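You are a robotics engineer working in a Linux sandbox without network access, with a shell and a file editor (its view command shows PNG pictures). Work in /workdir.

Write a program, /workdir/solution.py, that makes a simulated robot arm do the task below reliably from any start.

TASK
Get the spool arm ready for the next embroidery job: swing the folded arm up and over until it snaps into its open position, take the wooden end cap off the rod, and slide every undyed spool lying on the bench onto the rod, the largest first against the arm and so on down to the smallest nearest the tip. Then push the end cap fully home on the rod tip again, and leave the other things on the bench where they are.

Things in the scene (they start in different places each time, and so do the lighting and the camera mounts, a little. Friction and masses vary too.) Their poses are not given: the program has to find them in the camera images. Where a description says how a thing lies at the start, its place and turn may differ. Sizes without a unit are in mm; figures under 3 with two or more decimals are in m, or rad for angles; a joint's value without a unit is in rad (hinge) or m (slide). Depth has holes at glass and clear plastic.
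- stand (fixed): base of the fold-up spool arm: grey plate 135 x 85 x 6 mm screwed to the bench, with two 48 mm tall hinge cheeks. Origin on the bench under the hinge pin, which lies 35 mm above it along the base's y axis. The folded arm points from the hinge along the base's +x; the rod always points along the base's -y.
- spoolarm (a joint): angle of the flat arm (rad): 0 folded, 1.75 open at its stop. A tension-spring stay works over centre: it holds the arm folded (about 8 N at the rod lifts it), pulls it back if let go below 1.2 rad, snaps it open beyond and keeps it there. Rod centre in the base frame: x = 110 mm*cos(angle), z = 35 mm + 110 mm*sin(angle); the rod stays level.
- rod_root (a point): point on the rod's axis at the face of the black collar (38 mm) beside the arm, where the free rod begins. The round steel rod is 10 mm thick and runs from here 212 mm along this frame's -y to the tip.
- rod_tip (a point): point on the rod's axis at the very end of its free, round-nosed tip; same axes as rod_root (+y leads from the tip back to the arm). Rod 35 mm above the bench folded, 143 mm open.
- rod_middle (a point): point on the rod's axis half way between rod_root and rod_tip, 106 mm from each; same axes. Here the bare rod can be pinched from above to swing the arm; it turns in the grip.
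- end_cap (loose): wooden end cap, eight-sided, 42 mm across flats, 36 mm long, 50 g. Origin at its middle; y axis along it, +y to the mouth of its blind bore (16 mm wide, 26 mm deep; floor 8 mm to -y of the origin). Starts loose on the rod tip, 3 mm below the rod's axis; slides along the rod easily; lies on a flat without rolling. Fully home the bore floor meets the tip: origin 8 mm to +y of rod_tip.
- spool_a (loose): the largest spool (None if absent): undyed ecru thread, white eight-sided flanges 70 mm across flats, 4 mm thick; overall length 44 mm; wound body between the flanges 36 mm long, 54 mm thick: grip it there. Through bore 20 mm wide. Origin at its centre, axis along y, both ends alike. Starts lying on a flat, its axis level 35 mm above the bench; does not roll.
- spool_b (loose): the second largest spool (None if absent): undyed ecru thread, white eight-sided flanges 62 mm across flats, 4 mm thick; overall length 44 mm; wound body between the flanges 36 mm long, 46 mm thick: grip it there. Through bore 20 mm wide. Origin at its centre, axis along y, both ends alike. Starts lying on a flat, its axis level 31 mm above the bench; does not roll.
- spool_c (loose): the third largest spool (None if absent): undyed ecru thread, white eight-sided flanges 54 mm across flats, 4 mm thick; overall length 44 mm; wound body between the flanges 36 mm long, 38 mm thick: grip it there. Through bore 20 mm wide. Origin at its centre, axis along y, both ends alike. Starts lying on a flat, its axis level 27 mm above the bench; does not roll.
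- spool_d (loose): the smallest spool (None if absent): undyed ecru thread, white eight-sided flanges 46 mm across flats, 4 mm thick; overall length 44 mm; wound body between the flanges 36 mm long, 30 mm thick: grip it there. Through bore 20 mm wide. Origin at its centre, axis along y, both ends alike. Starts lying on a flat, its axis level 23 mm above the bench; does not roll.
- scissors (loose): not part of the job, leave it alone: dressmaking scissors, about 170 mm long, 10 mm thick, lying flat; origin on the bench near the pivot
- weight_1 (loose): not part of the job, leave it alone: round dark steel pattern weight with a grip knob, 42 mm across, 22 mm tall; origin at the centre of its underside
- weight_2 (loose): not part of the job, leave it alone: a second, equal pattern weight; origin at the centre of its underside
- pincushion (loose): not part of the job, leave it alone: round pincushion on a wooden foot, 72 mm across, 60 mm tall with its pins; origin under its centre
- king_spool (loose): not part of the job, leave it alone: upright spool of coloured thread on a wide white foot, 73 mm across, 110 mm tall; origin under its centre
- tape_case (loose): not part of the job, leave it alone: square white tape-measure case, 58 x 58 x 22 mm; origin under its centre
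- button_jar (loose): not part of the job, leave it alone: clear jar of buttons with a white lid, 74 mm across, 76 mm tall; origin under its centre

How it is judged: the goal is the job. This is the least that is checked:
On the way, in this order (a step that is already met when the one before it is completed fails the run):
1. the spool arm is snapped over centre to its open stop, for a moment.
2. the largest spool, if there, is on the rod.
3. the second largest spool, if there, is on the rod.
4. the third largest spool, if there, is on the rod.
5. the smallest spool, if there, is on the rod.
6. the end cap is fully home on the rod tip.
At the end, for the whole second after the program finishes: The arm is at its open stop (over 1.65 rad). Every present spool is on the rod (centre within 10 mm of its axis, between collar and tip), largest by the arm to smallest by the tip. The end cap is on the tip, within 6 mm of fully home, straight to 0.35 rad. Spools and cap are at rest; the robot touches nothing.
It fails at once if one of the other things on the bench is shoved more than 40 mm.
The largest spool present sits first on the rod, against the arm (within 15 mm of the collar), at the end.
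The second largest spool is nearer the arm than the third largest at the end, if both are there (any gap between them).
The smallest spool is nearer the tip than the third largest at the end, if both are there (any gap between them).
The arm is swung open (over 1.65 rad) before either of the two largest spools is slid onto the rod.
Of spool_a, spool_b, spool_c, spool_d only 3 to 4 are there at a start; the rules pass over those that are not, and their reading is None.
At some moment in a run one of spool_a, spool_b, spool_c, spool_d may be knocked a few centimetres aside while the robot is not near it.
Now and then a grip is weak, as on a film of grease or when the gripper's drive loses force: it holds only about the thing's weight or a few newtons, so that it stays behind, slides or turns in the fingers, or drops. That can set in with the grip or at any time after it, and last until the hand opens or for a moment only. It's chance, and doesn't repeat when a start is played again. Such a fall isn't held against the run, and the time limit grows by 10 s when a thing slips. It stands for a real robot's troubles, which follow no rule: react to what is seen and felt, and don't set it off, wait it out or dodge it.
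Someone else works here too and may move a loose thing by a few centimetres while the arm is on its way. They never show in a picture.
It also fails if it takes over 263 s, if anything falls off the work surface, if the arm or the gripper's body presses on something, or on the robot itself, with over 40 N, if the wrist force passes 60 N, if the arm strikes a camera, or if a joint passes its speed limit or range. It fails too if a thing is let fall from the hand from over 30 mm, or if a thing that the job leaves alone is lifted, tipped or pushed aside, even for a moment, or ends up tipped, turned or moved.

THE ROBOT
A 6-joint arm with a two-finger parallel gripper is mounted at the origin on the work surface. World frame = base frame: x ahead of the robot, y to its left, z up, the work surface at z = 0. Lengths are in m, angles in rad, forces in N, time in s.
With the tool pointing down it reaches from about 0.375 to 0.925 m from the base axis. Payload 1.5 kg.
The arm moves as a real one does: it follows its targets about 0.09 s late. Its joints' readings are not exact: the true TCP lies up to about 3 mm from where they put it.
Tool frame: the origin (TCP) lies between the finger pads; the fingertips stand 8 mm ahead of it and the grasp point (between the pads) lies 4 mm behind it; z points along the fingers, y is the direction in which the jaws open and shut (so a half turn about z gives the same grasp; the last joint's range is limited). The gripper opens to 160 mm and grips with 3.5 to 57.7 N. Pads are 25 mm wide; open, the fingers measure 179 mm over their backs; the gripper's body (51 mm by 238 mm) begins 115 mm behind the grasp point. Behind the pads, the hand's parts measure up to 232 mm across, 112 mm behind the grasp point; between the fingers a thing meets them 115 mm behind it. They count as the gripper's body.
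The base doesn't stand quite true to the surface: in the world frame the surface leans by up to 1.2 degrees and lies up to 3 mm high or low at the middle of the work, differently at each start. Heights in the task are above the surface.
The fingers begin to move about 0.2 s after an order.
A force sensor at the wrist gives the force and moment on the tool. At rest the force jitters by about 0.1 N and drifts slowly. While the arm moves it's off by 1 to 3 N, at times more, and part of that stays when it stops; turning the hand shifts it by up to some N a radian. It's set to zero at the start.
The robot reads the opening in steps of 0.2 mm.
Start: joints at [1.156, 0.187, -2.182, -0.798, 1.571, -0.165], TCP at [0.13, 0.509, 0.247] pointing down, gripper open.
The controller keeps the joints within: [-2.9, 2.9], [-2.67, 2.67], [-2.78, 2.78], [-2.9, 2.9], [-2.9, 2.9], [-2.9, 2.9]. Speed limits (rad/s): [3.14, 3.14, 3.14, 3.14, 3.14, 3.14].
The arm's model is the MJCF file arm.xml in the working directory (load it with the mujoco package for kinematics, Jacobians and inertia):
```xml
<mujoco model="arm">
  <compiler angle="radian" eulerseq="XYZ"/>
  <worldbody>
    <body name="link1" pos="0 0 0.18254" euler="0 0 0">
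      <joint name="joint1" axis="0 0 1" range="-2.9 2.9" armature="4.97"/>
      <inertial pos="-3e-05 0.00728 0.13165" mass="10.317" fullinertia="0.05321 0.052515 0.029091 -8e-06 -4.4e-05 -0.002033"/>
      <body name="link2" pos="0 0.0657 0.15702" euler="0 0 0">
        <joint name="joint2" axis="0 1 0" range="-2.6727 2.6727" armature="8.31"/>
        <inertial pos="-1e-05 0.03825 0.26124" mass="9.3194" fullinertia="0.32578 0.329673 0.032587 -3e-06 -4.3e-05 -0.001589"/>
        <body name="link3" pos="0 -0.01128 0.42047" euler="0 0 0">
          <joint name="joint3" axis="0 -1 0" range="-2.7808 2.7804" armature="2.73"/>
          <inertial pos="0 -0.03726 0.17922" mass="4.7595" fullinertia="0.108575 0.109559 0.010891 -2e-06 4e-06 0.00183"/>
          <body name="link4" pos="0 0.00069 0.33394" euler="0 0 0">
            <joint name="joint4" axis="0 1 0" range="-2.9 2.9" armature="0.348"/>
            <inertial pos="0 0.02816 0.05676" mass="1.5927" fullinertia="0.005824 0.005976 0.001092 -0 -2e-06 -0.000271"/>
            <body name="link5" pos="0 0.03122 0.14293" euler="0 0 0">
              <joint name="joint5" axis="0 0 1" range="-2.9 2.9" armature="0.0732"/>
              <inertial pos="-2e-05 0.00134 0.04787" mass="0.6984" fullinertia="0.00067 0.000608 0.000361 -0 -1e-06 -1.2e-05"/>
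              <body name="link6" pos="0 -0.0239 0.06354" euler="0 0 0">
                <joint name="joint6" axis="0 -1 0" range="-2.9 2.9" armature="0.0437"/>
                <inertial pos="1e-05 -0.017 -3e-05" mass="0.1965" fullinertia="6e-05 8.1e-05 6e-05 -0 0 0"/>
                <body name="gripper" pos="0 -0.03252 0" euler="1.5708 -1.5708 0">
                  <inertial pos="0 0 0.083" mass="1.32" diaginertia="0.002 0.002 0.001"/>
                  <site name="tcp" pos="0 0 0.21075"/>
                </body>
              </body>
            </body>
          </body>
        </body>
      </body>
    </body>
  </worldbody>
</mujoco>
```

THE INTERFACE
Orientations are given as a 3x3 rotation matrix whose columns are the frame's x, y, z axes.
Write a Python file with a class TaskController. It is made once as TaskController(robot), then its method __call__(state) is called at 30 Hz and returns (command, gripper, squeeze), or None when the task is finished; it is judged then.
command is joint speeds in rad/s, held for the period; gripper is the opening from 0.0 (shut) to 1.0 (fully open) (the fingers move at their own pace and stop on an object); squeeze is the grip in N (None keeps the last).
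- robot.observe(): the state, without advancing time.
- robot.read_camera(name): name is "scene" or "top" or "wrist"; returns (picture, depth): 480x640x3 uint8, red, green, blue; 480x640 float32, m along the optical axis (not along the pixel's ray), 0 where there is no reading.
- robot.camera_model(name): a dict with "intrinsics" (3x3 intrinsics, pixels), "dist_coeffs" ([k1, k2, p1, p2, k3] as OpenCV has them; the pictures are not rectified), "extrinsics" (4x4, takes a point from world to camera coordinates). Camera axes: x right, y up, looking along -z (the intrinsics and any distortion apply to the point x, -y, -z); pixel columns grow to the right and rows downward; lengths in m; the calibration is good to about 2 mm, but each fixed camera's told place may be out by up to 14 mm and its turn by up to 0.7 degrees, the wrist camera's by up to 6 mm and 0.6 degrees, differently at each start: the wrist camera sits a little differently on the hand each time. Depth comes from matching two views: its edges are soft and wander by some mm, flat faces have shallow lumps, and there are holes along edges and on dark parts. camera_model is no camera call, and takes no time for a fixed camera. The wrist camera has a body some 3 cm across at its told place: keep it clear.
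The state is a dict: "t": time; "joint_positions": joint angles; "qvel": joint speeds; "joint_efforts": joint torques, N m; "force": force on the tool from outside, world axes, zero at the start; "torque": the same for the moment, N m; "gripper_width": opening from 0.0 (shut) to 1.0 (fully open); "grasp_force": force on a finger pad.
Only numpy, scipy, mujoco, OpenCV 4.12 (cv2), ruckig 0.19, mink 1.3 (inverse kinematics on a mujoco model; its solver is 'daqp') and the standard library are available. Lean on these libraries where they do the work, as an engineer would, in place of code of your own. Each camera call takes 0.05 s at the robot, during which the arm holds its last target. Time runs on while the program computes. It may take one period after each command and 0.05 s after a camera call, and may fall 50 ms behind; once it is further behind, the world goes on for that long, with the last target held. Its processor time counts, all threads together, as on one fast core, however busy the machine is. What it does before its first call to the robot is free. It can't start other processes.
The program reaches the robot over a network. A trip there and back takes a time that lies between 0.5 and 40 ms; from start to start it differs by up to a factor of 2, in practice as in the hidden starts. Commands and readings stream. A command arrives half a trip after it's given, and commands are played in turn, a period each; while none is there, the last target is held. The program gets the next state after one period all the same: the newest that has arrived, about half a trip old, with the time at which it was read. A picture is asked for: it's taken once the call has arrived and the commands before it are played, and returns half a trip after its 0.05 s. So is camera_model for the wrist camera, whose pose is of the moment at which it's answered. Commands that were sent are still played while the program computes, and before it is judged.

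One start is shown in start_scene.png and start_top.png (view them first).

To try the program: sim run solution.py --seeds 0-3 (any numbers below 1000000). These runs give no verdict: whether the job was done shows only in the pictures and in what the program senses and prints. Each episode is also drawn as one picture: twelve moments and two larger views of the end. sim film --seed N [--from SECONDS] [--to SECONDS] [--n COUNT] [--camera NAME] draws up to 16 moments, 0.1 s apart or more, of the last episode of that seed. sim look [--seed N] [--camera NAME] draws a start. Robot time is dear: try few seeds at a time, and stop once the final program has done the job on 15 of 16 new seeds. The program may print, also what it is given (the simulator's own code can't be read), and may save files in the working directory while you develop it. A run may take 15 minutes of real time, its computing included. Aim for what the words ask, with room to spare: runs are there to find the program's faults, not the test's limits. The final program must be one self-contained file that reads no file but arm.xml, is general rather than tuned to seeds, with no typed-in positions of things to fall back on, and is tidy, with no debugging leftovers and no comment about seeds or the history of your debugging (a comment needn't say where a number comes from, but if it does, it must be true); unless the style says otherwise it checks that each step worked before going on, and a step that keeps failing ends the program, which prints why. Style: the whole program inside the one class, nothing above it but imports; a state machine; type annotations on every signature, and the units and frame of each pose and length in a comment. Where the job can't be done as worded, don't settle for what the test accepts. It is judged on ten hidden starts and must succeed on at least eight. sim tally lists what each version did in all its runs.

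```bash
cd /workdir; ls -la; sim --help; nproc; python -V
```

View /workdir/start_scene.png

View /workdir/start_top.png

```text
total 908
drwxr-xr-x  3 agent agent   4096 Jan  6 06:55 .
drwxr-xr-x 23 root  root    4096 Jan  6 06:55 ..
-rw-r--r--  1 agent agent   2090 Jan  1  1970 arm.xml
drwxr-xr-x  2 agent agent   4096 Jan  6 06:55 pics
-rw-r--r--  1 agent agent 468585 Jan  1  1970 start_scene.png
-rw-r--r--  1 agent agent 438352 Jan  1  1970 start_top.png
usage: sim [-h] {run,look,film,tally} ...

positional arguments:
  {run,look,film,tally}

options:
  -h, --help            show this help message and exit
4
Python 3.13.15
```

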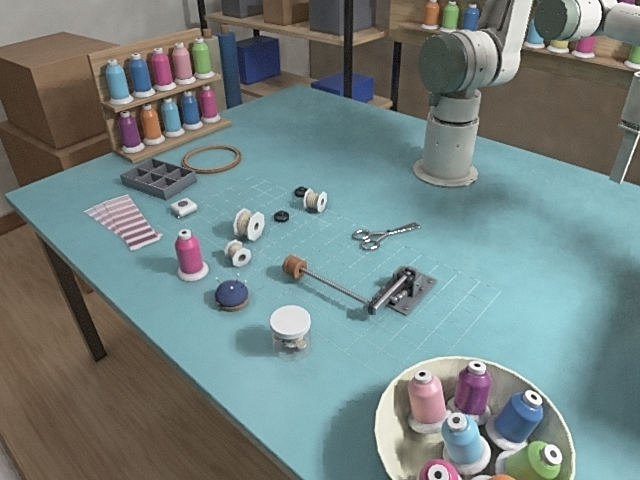

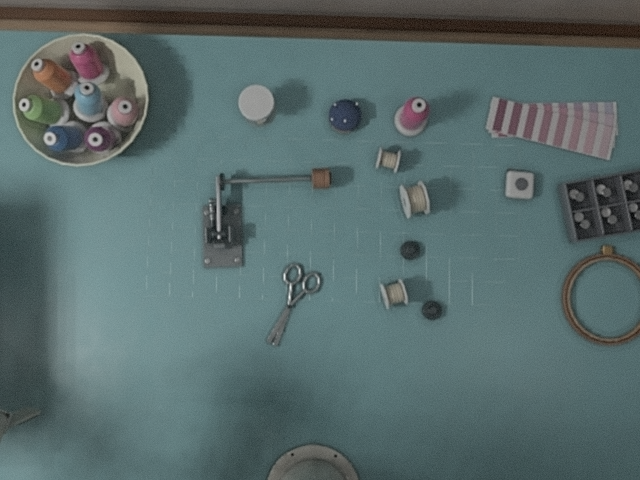

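```bash
cd /workdir; for c in run look film tally; do sim $c --help; done; ls pics; for s in 1 2 3 4 5 6; do sim look --seed $s --camera top; done; sim look --seed 1 --camera wrist; ls pics
```

```text
usage: sim run [-h] [--seeds SEEDS] [--film] program

positional arguments:
  program

options:
  -h, --help     show this help message and exit
  --seeds SEEDS
  --film
usage: sim look [-h] [--seed SEED] [--camera CAMERA]

options:
  -h, --help       show this help message and exit
  --seed SEED
  --camera CAMERA
usage: sim film [-h] [--seed SEED] [--from START] [--to STOP] [--n N]
                [--camera CAMERA]

options:
  -h, --help       show this help message and exit
  --seed SEED
  --from START
  --to STOP
  --n N
  --camera CAMERA
usage: sim tally [-h] [program]

positional arguments:
  program

options:
  -h, --help  show this help message and exit
picture: /workdir/pics/look_1.png
picture: /workdir/pics/look_2.png
picture: /workdir/pics/look_3.png
picture: /workdir/pics/look_4.png
picture: /workdir/pics/look_5.png
picture: /workdir/pics/look_6.png
picture: /workdir/pics/look_7.png
look_1.png
look_2.png
look_3.png
look_4.png
look_5.png
look_6.png
look_7.png
```

```bash
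cd /workdir; python -c "
import cv2,numpy as np
a=[cv2.imread(f'pics/look_{i}.png') for i in range(1,8)]
print([x.shape for x in a])
cv2.imwrite('m.png',np.vstack([np.hstack(a[0:3]),np.hstack(a[3:6])]))"
```

View /workdir/m.png

View /workdir/pics/look_7.png

```text
[(480, 640, 3), (480, 640, 3), (480, 640, 3), (480, 640, 3), (480, 640, 3), (480, 640, 3), (480, 640, 3)]
```

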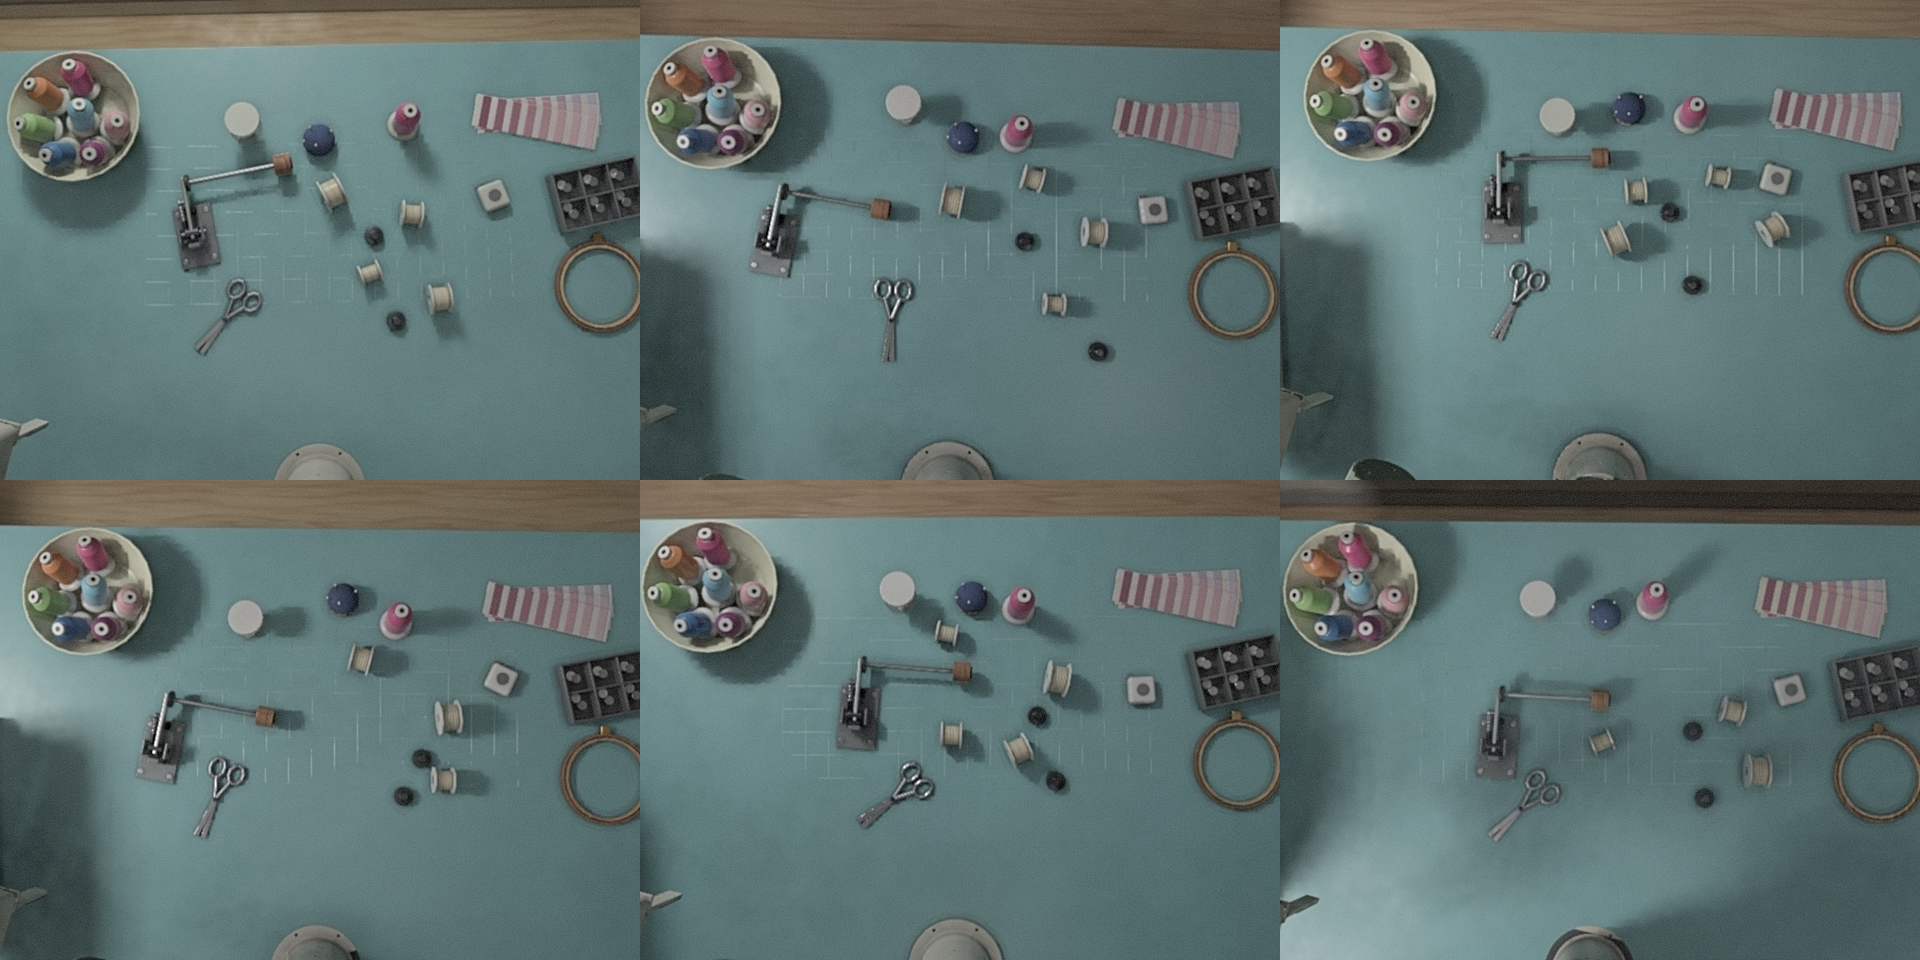

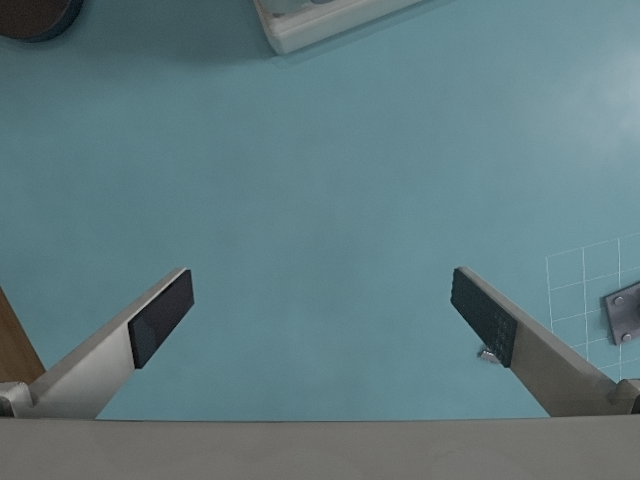

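```bash
cd /workdir; mkdir -p dev data; cat > dev/probe0.py <<'E'
import numpy as np, pickle, mujoco, time, os
class TaskController:
    def __init__(s, robot):
        s.r=robot; s.m=mujoco.MjModel.from_xml_path('arm.xml'); s.d=mujoco.MjData(s.m)
    def __call__(s, st):
        np.set_printoptions(precision=4,suppress=True)
        print(st)
        s.d.qpos[:]=st['joint_positions']; mujoco.mj_kinematics(s.m,s.d)
        T=np.eye(4); T[:3,:3]=s.d.site_xmat[0].reshape(3,3); T[:3,3]=s.d.site_xpos[0]; print(T)
        out={}
        for c in ['scene','top','wrist']:
            m=s.r.camera_model(c); im,d=s.r.read_camera(c); out[c]=(m,im,d)
            print(c,m, np.linalg.inv(m['extrinsics']))
        print(np.linalg.inv(T)@np.linalg.inv(m['extrinsics']))
        pickle.dump(out,open('data/p0_%d.pkl'%len(os.listdir('data')),'wb'))
        return None
E
sim run dev/probe0.py --seeds 1; ls data
```

```text
seed 1: ran (1.46 s)
  peaks (forces smoothed over 0.04 s; joint_speed as a share of its limit): {'wrist_N': 0.44, 'joint_speed': 0.0}
  printed:
    {'t': 0.0, 'joint_positions': array([ 1.156 ,  0.1923, -2.1895, -0.7919,  1.571 , -0.1652]), 'qvel': array([-0.0002, -0.0005,  0.0006, -0.0011,  0.0004,  0.0007]), 'joint_efforts': array([ -0.5587, -31.1177,  19.6242,  -5.1067,  -0.0305,   0.0134]), 'force': array([0., 0., 0.]), 'torque': array([0.0054, 0.0036, 0.0021]), 'grasp_force': 0.0, 'gripper_width': 1.0001500375093775}
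    [[ 0.247   0.969  -0.0079  0.1272]
     [ 0.9688 -0.2471 -0.0175  0.5031]
     [-0.0189 -0.0033 -0.9998  0.2391]
     [ 0.      0.      0.      1.    ]]
    scene {'intrinsics': array([[475.845 ,   0.    , 317.5344],
           [  0.    , 475.845 , 232.0428],
           [  0.    ,   0.    ,   1.    ]]), 'dist_coeffs': array([-0.0833,  0.    ,  0.    ,  0.    ,  0.    ]), 'extrinsics': array([[-0.6419,  0.7666,  0.0186,  0.3473],
           [-0.4281, -0.3784,  0.8207,  0.1998],
           [ 0.6362,  0.5188,  0.5711, -1.4412],
           [ 0.    ,  0.    ,  0.    ,  1.    ]])} [[-0.6419 -0.4281  0.6362  1.2253]
     [ 0.7666 -0.3784  0.5188  0.5571]
     [ 0.0186  0.8207  0.5711  0.6526]
     [ 0.      0.      0.      1.    ]]
    top {'intrinsics': array([[578.1414,   0.    , 325.4322],
           [  0.    , 578.1414, 234.0487],
           [  0.    ,   0.    ,   1.    ]]), 'dist_coeffs': array([-0.0105,  0.    ,  0.    ,  0.    ,  0.    ]), 'extrinsics': array([[-0.02  , -0.9998, -0.0065,  0.0053],
           [ 0.9971, -0.0204,  0.0731, -0.5347],
           [-0.0733, -0.005 ,  0.9973, -1.2253],
           [ 0.    ,  0.    ,  0.    ,  1.    ]])} [[-0.02    0.9971 -0.0733  0.4435]
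     [-0.9998 -0.0204 -0.005  -0.0117]
     [-0.0065  0.0731  0.9973  1.2611]
     [ 0.      0.      0.      1.    ]]
    wrist {'intrinsics': array([[343.3603,   0.    , 321.4103],
           [  0.    , 343.3603, 236.2335],
           [  0.    ,   0.    ,   1.    ]]), 'dist_coeffs': array([-0.0322,  0.    ,  0.    ,  0.    ,  0.    ]), 'extrinsics': array([[ 0.969 , -0.2471, -0.0027,  0.006 ],
           [ 0.2371,  0.9327, -0.2717, -0.4637],
           [ 0.0697,  0.2627,  0.9624, -0.5748],
           [ 0.    ,  0.    ,  0.    ,  1.    ]])} [[ 0.969   0.2371  0.0697  0.1442]
     [-0.2471  0.9327  0.2627  0.585 ]
     [-0.0027 -0.2717  0.9624  0.4272]
     [ 0.      0.      0.      1.    ]]
    [[ 0.      0.9673  0.2535  0.08  ]
     [ 1.      0.0001 -0.0006 -0.0044]
     [-0.0006  0.2535 -0.9673 -0.1897]
     [ 0.      0.      0.      1.    ]]
1 run
p0_0.pkl
```

```bash
cd /workdir; cat > dev/v0.py <<'E'
import pickle,cv2,numpy as np
o=pickle.load(open('data/p0_0.pkl','rb'))
def cloud(m,d):
    u,v=np.meshgrid(np.arange(640.),np.arange(480.))
    p=cv2.undistortPoints(np.stack([u,v],-1).reshape(-1,1,2),m['intrinsics'],m['dist_coeffs']).reshape(480,640,2)
    P=np.stack([p[...,0]*d,-p[...,1]*d,-d],-1); T=np.linalg.inv(m['extrinsics'])
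    return P@T[:3,:3].T+T[:3,3]
r=[]
for c in o:
    m,im,d=o[c]; P=cloud(m,d)
    h=cv2.applyColorMap(np.clip((P[...,2]+.02)/(.1 if c!='wrist' else .35)*255,0,255).astype('u1'),cv2.COLORMAP_TURBO); h[d==0]=0
    r.append(np.vstack([im[...,::-1],h]))
cv2.imwrite('m.png',np.hstack(r))
m,im,d=o['top'];P=cloud(m,d)
h=cv2.applyColorMap(np.clip((P[...,2]+.02)/.1*255,0,255).astype('u1'),cv2.COLORMAP_TURBO); h[d==0]=0
cv2.imwrite('m2.png',cv2.resize(np.vstack([im[90:360,150:530,::-1],h[90:360,150:530]]),None,fx=3,fy=3,interpolation=cv2.INTER_NEAREST))
E
python dev/v0.py
```

View /workdir/m.png

View /workdir/m2.png

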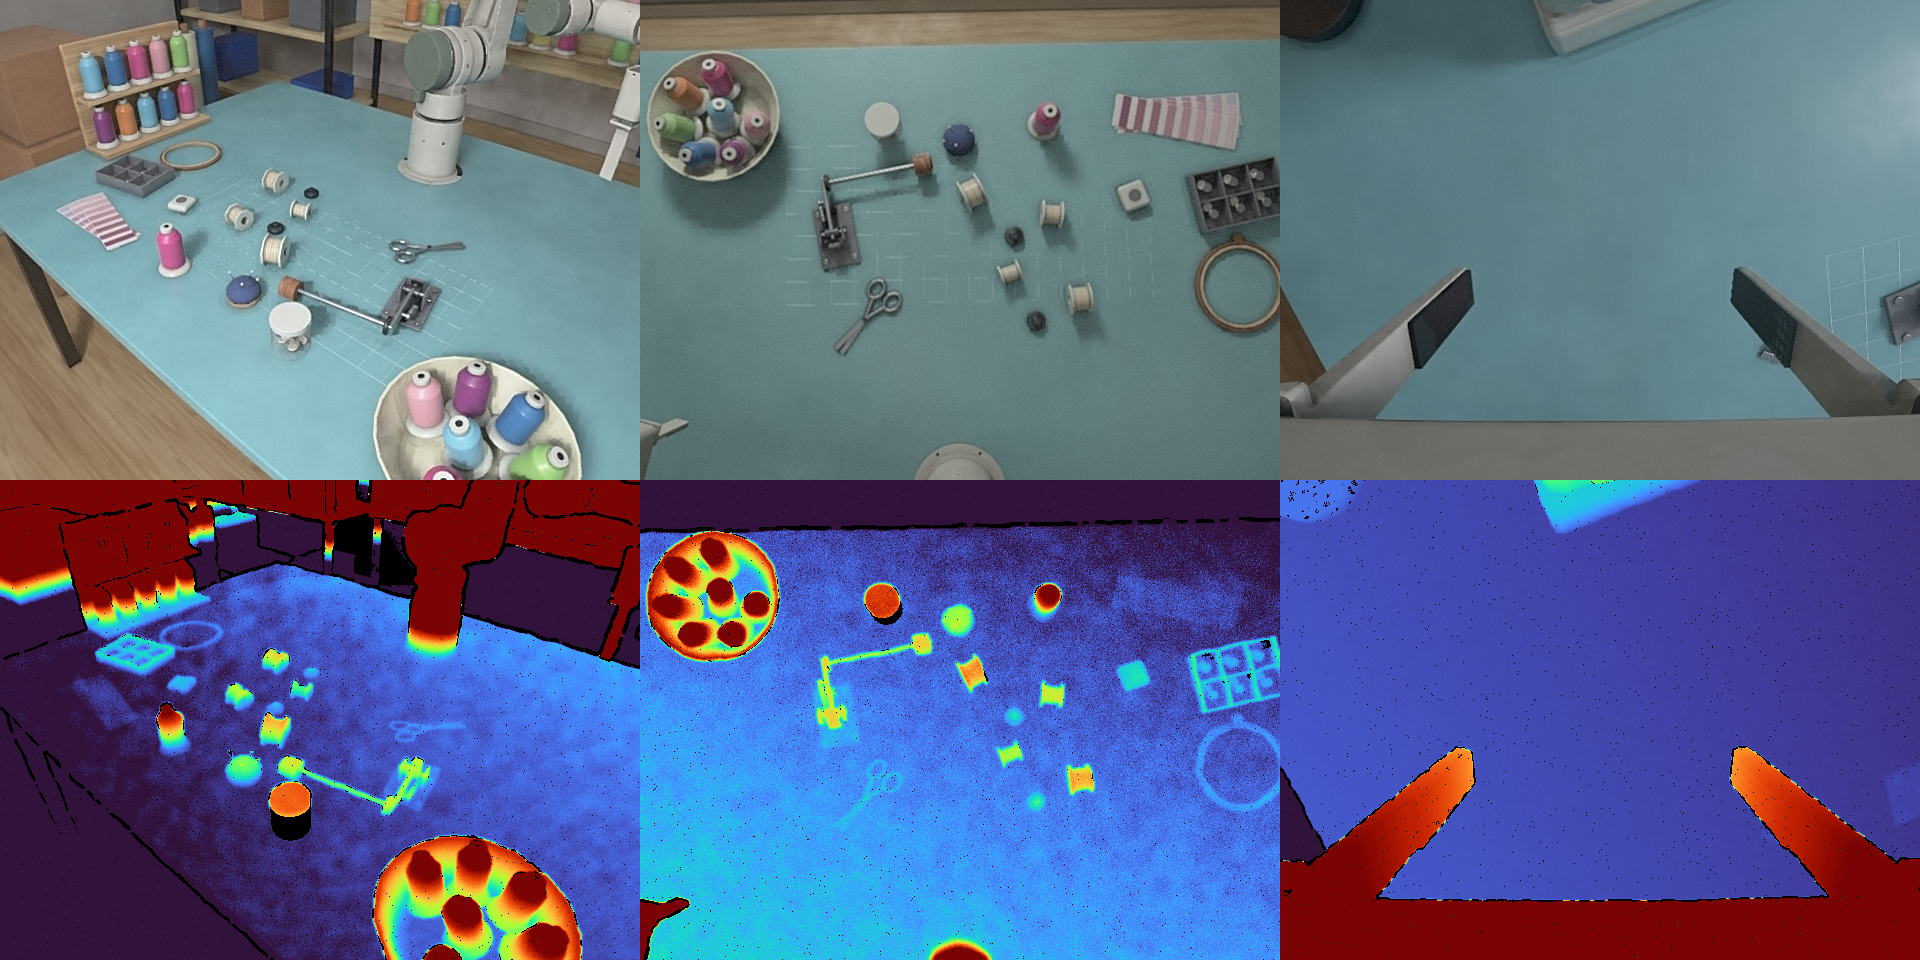

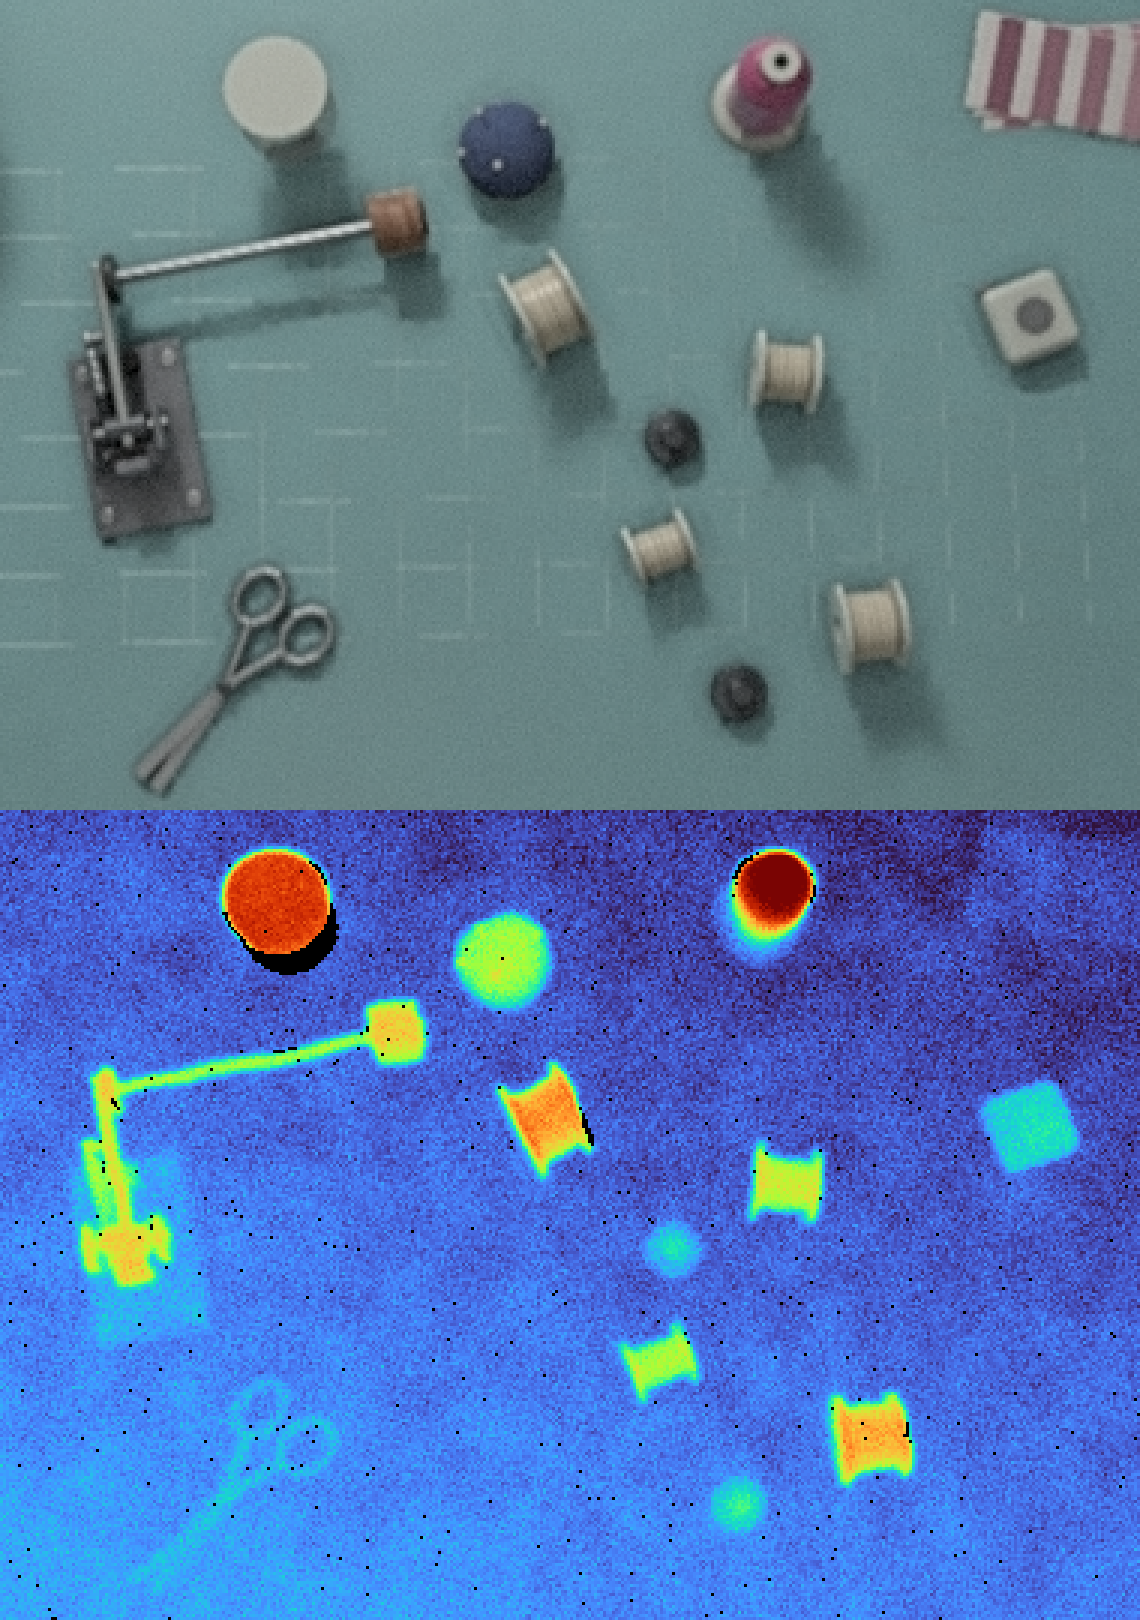

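```bash
cd /workdir; cat > dev/probe1.py <<'E'
import numpy as np, pickle, mujoco, time, os, mink, ruckig
from scipy.spatial.transform import Rotation as Rot
class TaskController:
    def __init__(s, robot):
        s.r=robot; s.m=mujoco.MjModel.from_xml_path('arm.xml'); s.d=mujoco.MjData(s.m)
        s.c=mink.Configuration(s.m); s.task=mink.FrameTask('tcp','site',1.,1.)
        s.g=s.run(); s.w=1.; s.sq=20.; s.log=[]; s.pics=[]
    def fk(s,q):
        s.d.qpos[:]=q; mujoco.mj_kinematics(s.m,s.d)
        T=np.eye(4); T[:3,:3]=s.d.site_xmat[0].reshape(3,3); T[:3,3]=s.d.site_xpos[0]; return T
    def __call__(s, st):
        s.st=st
        try: v=next(s.g)
        except StopIteration:
            pickle.dump((s.log,s.pics),open('data/p1.pkl','wb')); return None
        s.log.append((dict(st),s.c.q.copy(),s.w)); return v,s.w,s.sq
    def step(s,T):
        q0=s.c.q.copy(); s.task.set_target(mink.SE3.from_matrix(T))
        for _ in range(2): s.c.integrate_inplace(mink.solve_ik(s.c,[s.task],1/30,'daqp',1e-8),1/30)
        return (s.c.q-q0)*30
    def move(s,p,yaw,v=.3,stop=None):
        T0=s.fk(s.c.q); R1=Rot.from_euler('ZX',[yaw,np.pi]).as_matrix()
        rv=Rot.from_matrix(R1@T0[:3,:3].T).as_rotvec(); dp=np.array(p)-T0[:3,3]
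        D=max(np.linalg.norm(dp)/v*1.9,np.linalg.norm(rv)/1.3*1.9,.6); n=int(D*30)
        for i in range(1,n+1):
            u=i/n; u=u**3*(10-15*u+6*u*u)
            T=np.eye(4); T[:3,3]=T0[:3,3]+u*dp; T[:3,:3]=Rot.from_rotvec(u*rv).as_matrix()@T0[:3,:3]
            yield s.step(T)
    def wait(s,t):
        for _ in range(int(t*30)): yield np.zeros(6)
    def snap(s,name='wrist'):
        yield from s.wait(.5)
        im,d=s.r.read_camera(name); m=s.r.camera_model(name)
        yield np.zeros(6)
        s.pics.append((name,m,im,d,dict(s.st),s.fk(s.st['joint_positions'])))
        print(s.st['t'],np.round(s.c.q-s.st['joint_positions'],5),np.round(s.st['force'],2),s.st['gripper_width'])
    def run(s):
        s.c.update(s.st['joint_positions'])
        yield from s.snap('top'); yield from s.snap()
        Y=np.pi/2
        yield from s.move([.6,.2,.2],Y); yield from s.snap()
        yield from s.move([.67,.17,.10],Y+.18); yield from s.snap()
        s.w=.4; yield from s.wait(1); yield from s.snap()
        s.w=.1; yield from s.wait(1); yield from s.snap()
        s.w=1
        yield from s.move([.63,-.03,.15],Y); yield from s.snap()
        yield from s.move([.63,-.03,.15],0); yield from s.snap()
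        yield from s.move([.63,-.03,.15],-Y); yield from s.snap()
        yield from s.move([.45,-.2,.15],0); yield from s.snap()
        yield from s.move([.41,-.26,.1],Y); yield from s.snap()
        s.w=0
        yield from s.move([.4,.0,.1],Y);yield from s.snap()
        yield from s.move([.4,.0,.03],Y);yield from s.snap()
        f0=s.st['force'].copy(); T=s.fk(s.c.q)
        while (s.st['force']-f0)[2]<5 and T[2,3]>-.015:
            T[2,3]-=.008/30; yield s.step(T)
        yield from s.snap()
        yield from s.move([.4,.0,.1],Y)
E
sim run dev/probe1.py --seeds 1
cat > dev/v1.py <<'E'
import pickle,cv2,numpy as np
log,pics=pickle.load(open('data/p1.pkl','rb'))
a=[p[2][...,::-1] for p in pics[2:]]
while len(a)%3: a.append(a[0]*0)
cv2.imwrite('m.png',np.vstack([np.hstack(a[i:i+3]) for i in range(0,len(a),3)]))
E
python dev/v1.py
```

View /workdir/m.png

```text
seed 1: ran (32.34 s)
  peaks (forces smoothed over 0.04 s; joint_speed as a share of its limit): {'wrist_N': 13.9, 'joint_speed': 0.52}
  printed:
    0.5833 [ 0.0e+00 -6.0e-05  2.0e-04 -1.9e-04 -0.0e+00 -0.0e+00] [-0.1   0.11 -0.3 ] 1.0001500375093775
    1.175 [ 1.0e-05 -1.0e-05  1.4e-04 -1.4e-04  1.0e-05  4.0e-05] [-0.19  0.31 -0.22] 1.0001500375093775
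    5.3 [ 0.0001   0.00532 -0.00801  0.00582  0.00015  0.0001 ] [ 0.14  0.28 -0.04] 1.0001500375093775
    6.65 [ 2.80e-04  6.61e-03 -8.19e-03  6.08e-03  1.30e-04  4.00e-05] [ 0.3   0.45 -0.4 ] 1.0001500375093775
    8.2417 [ 1.60e-04  5.30e-03 -8.27e-03  5.84e-03  1.40e-04  4.00e-05] [ 0.33  0.41 -0.11] 0.4003125781445362
    9.8333 [ 0.0002   0.00532 -0.00829  0.00582  0.00012  0.     ] [ 0.39  0.49 -0.07] 0.09976244061015255
    11.725 [-4.00e-05  5.65e-03 -7.87e-03  5.93e-03  2.00e-05  5.00e-05] [ 0.24  0.   -0.32] 1.0001500375093775
    14.575 [-1.00e-05  5.35e-03 -7.91e-03  5.75e-03  2.10e-04 -3.00e-05] [-1.17  0.26 -0.38] 1.0001500375093775
    17.4333 [-2.00e-05  5.28e-03 -7.93e-03  5.73e-03  2.30e-04 -7.00e-05] [-1.51  1.45 -0.25] 1.0001500375093775
    20.2917 [ 9.00e-05  5.49e-03 -8.12e-03  5.74e-03  2.90e-04  5.00e-05] [-1.3   0.04 -0.54] 1.0001500375093775
    23.1417 [ 0.0001   0.00492 -0.00811  0.00581  0.00019  0.00013] [0.2  0.55 0.1 ] 1.0001500375093775
    25.3667 [ 1.90e-04  5.31e-03 -8.06e-03  5.91e-03  1.80e-04 -2.00e-05] [ 0.33  0.19 -0.14] 0.002525631407851963
    26.5583 [ 2.10e-04  7.14e-03 -8.33e-03  6.03e-03  3.00e-04 -4.00e-05] [ 0.08  0.08 -0.63] 0.002525631407851963
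    30.4417 [ 8.00e-05  5.99e-03 -6.25e-03  8.82e-03  4.00e-04  1.00e-05] [-5.36  1.17 12.72] 0.002525631407851963
seed 1 drawn, picture: /workdir/pics/film_2_1.png
1 run
```

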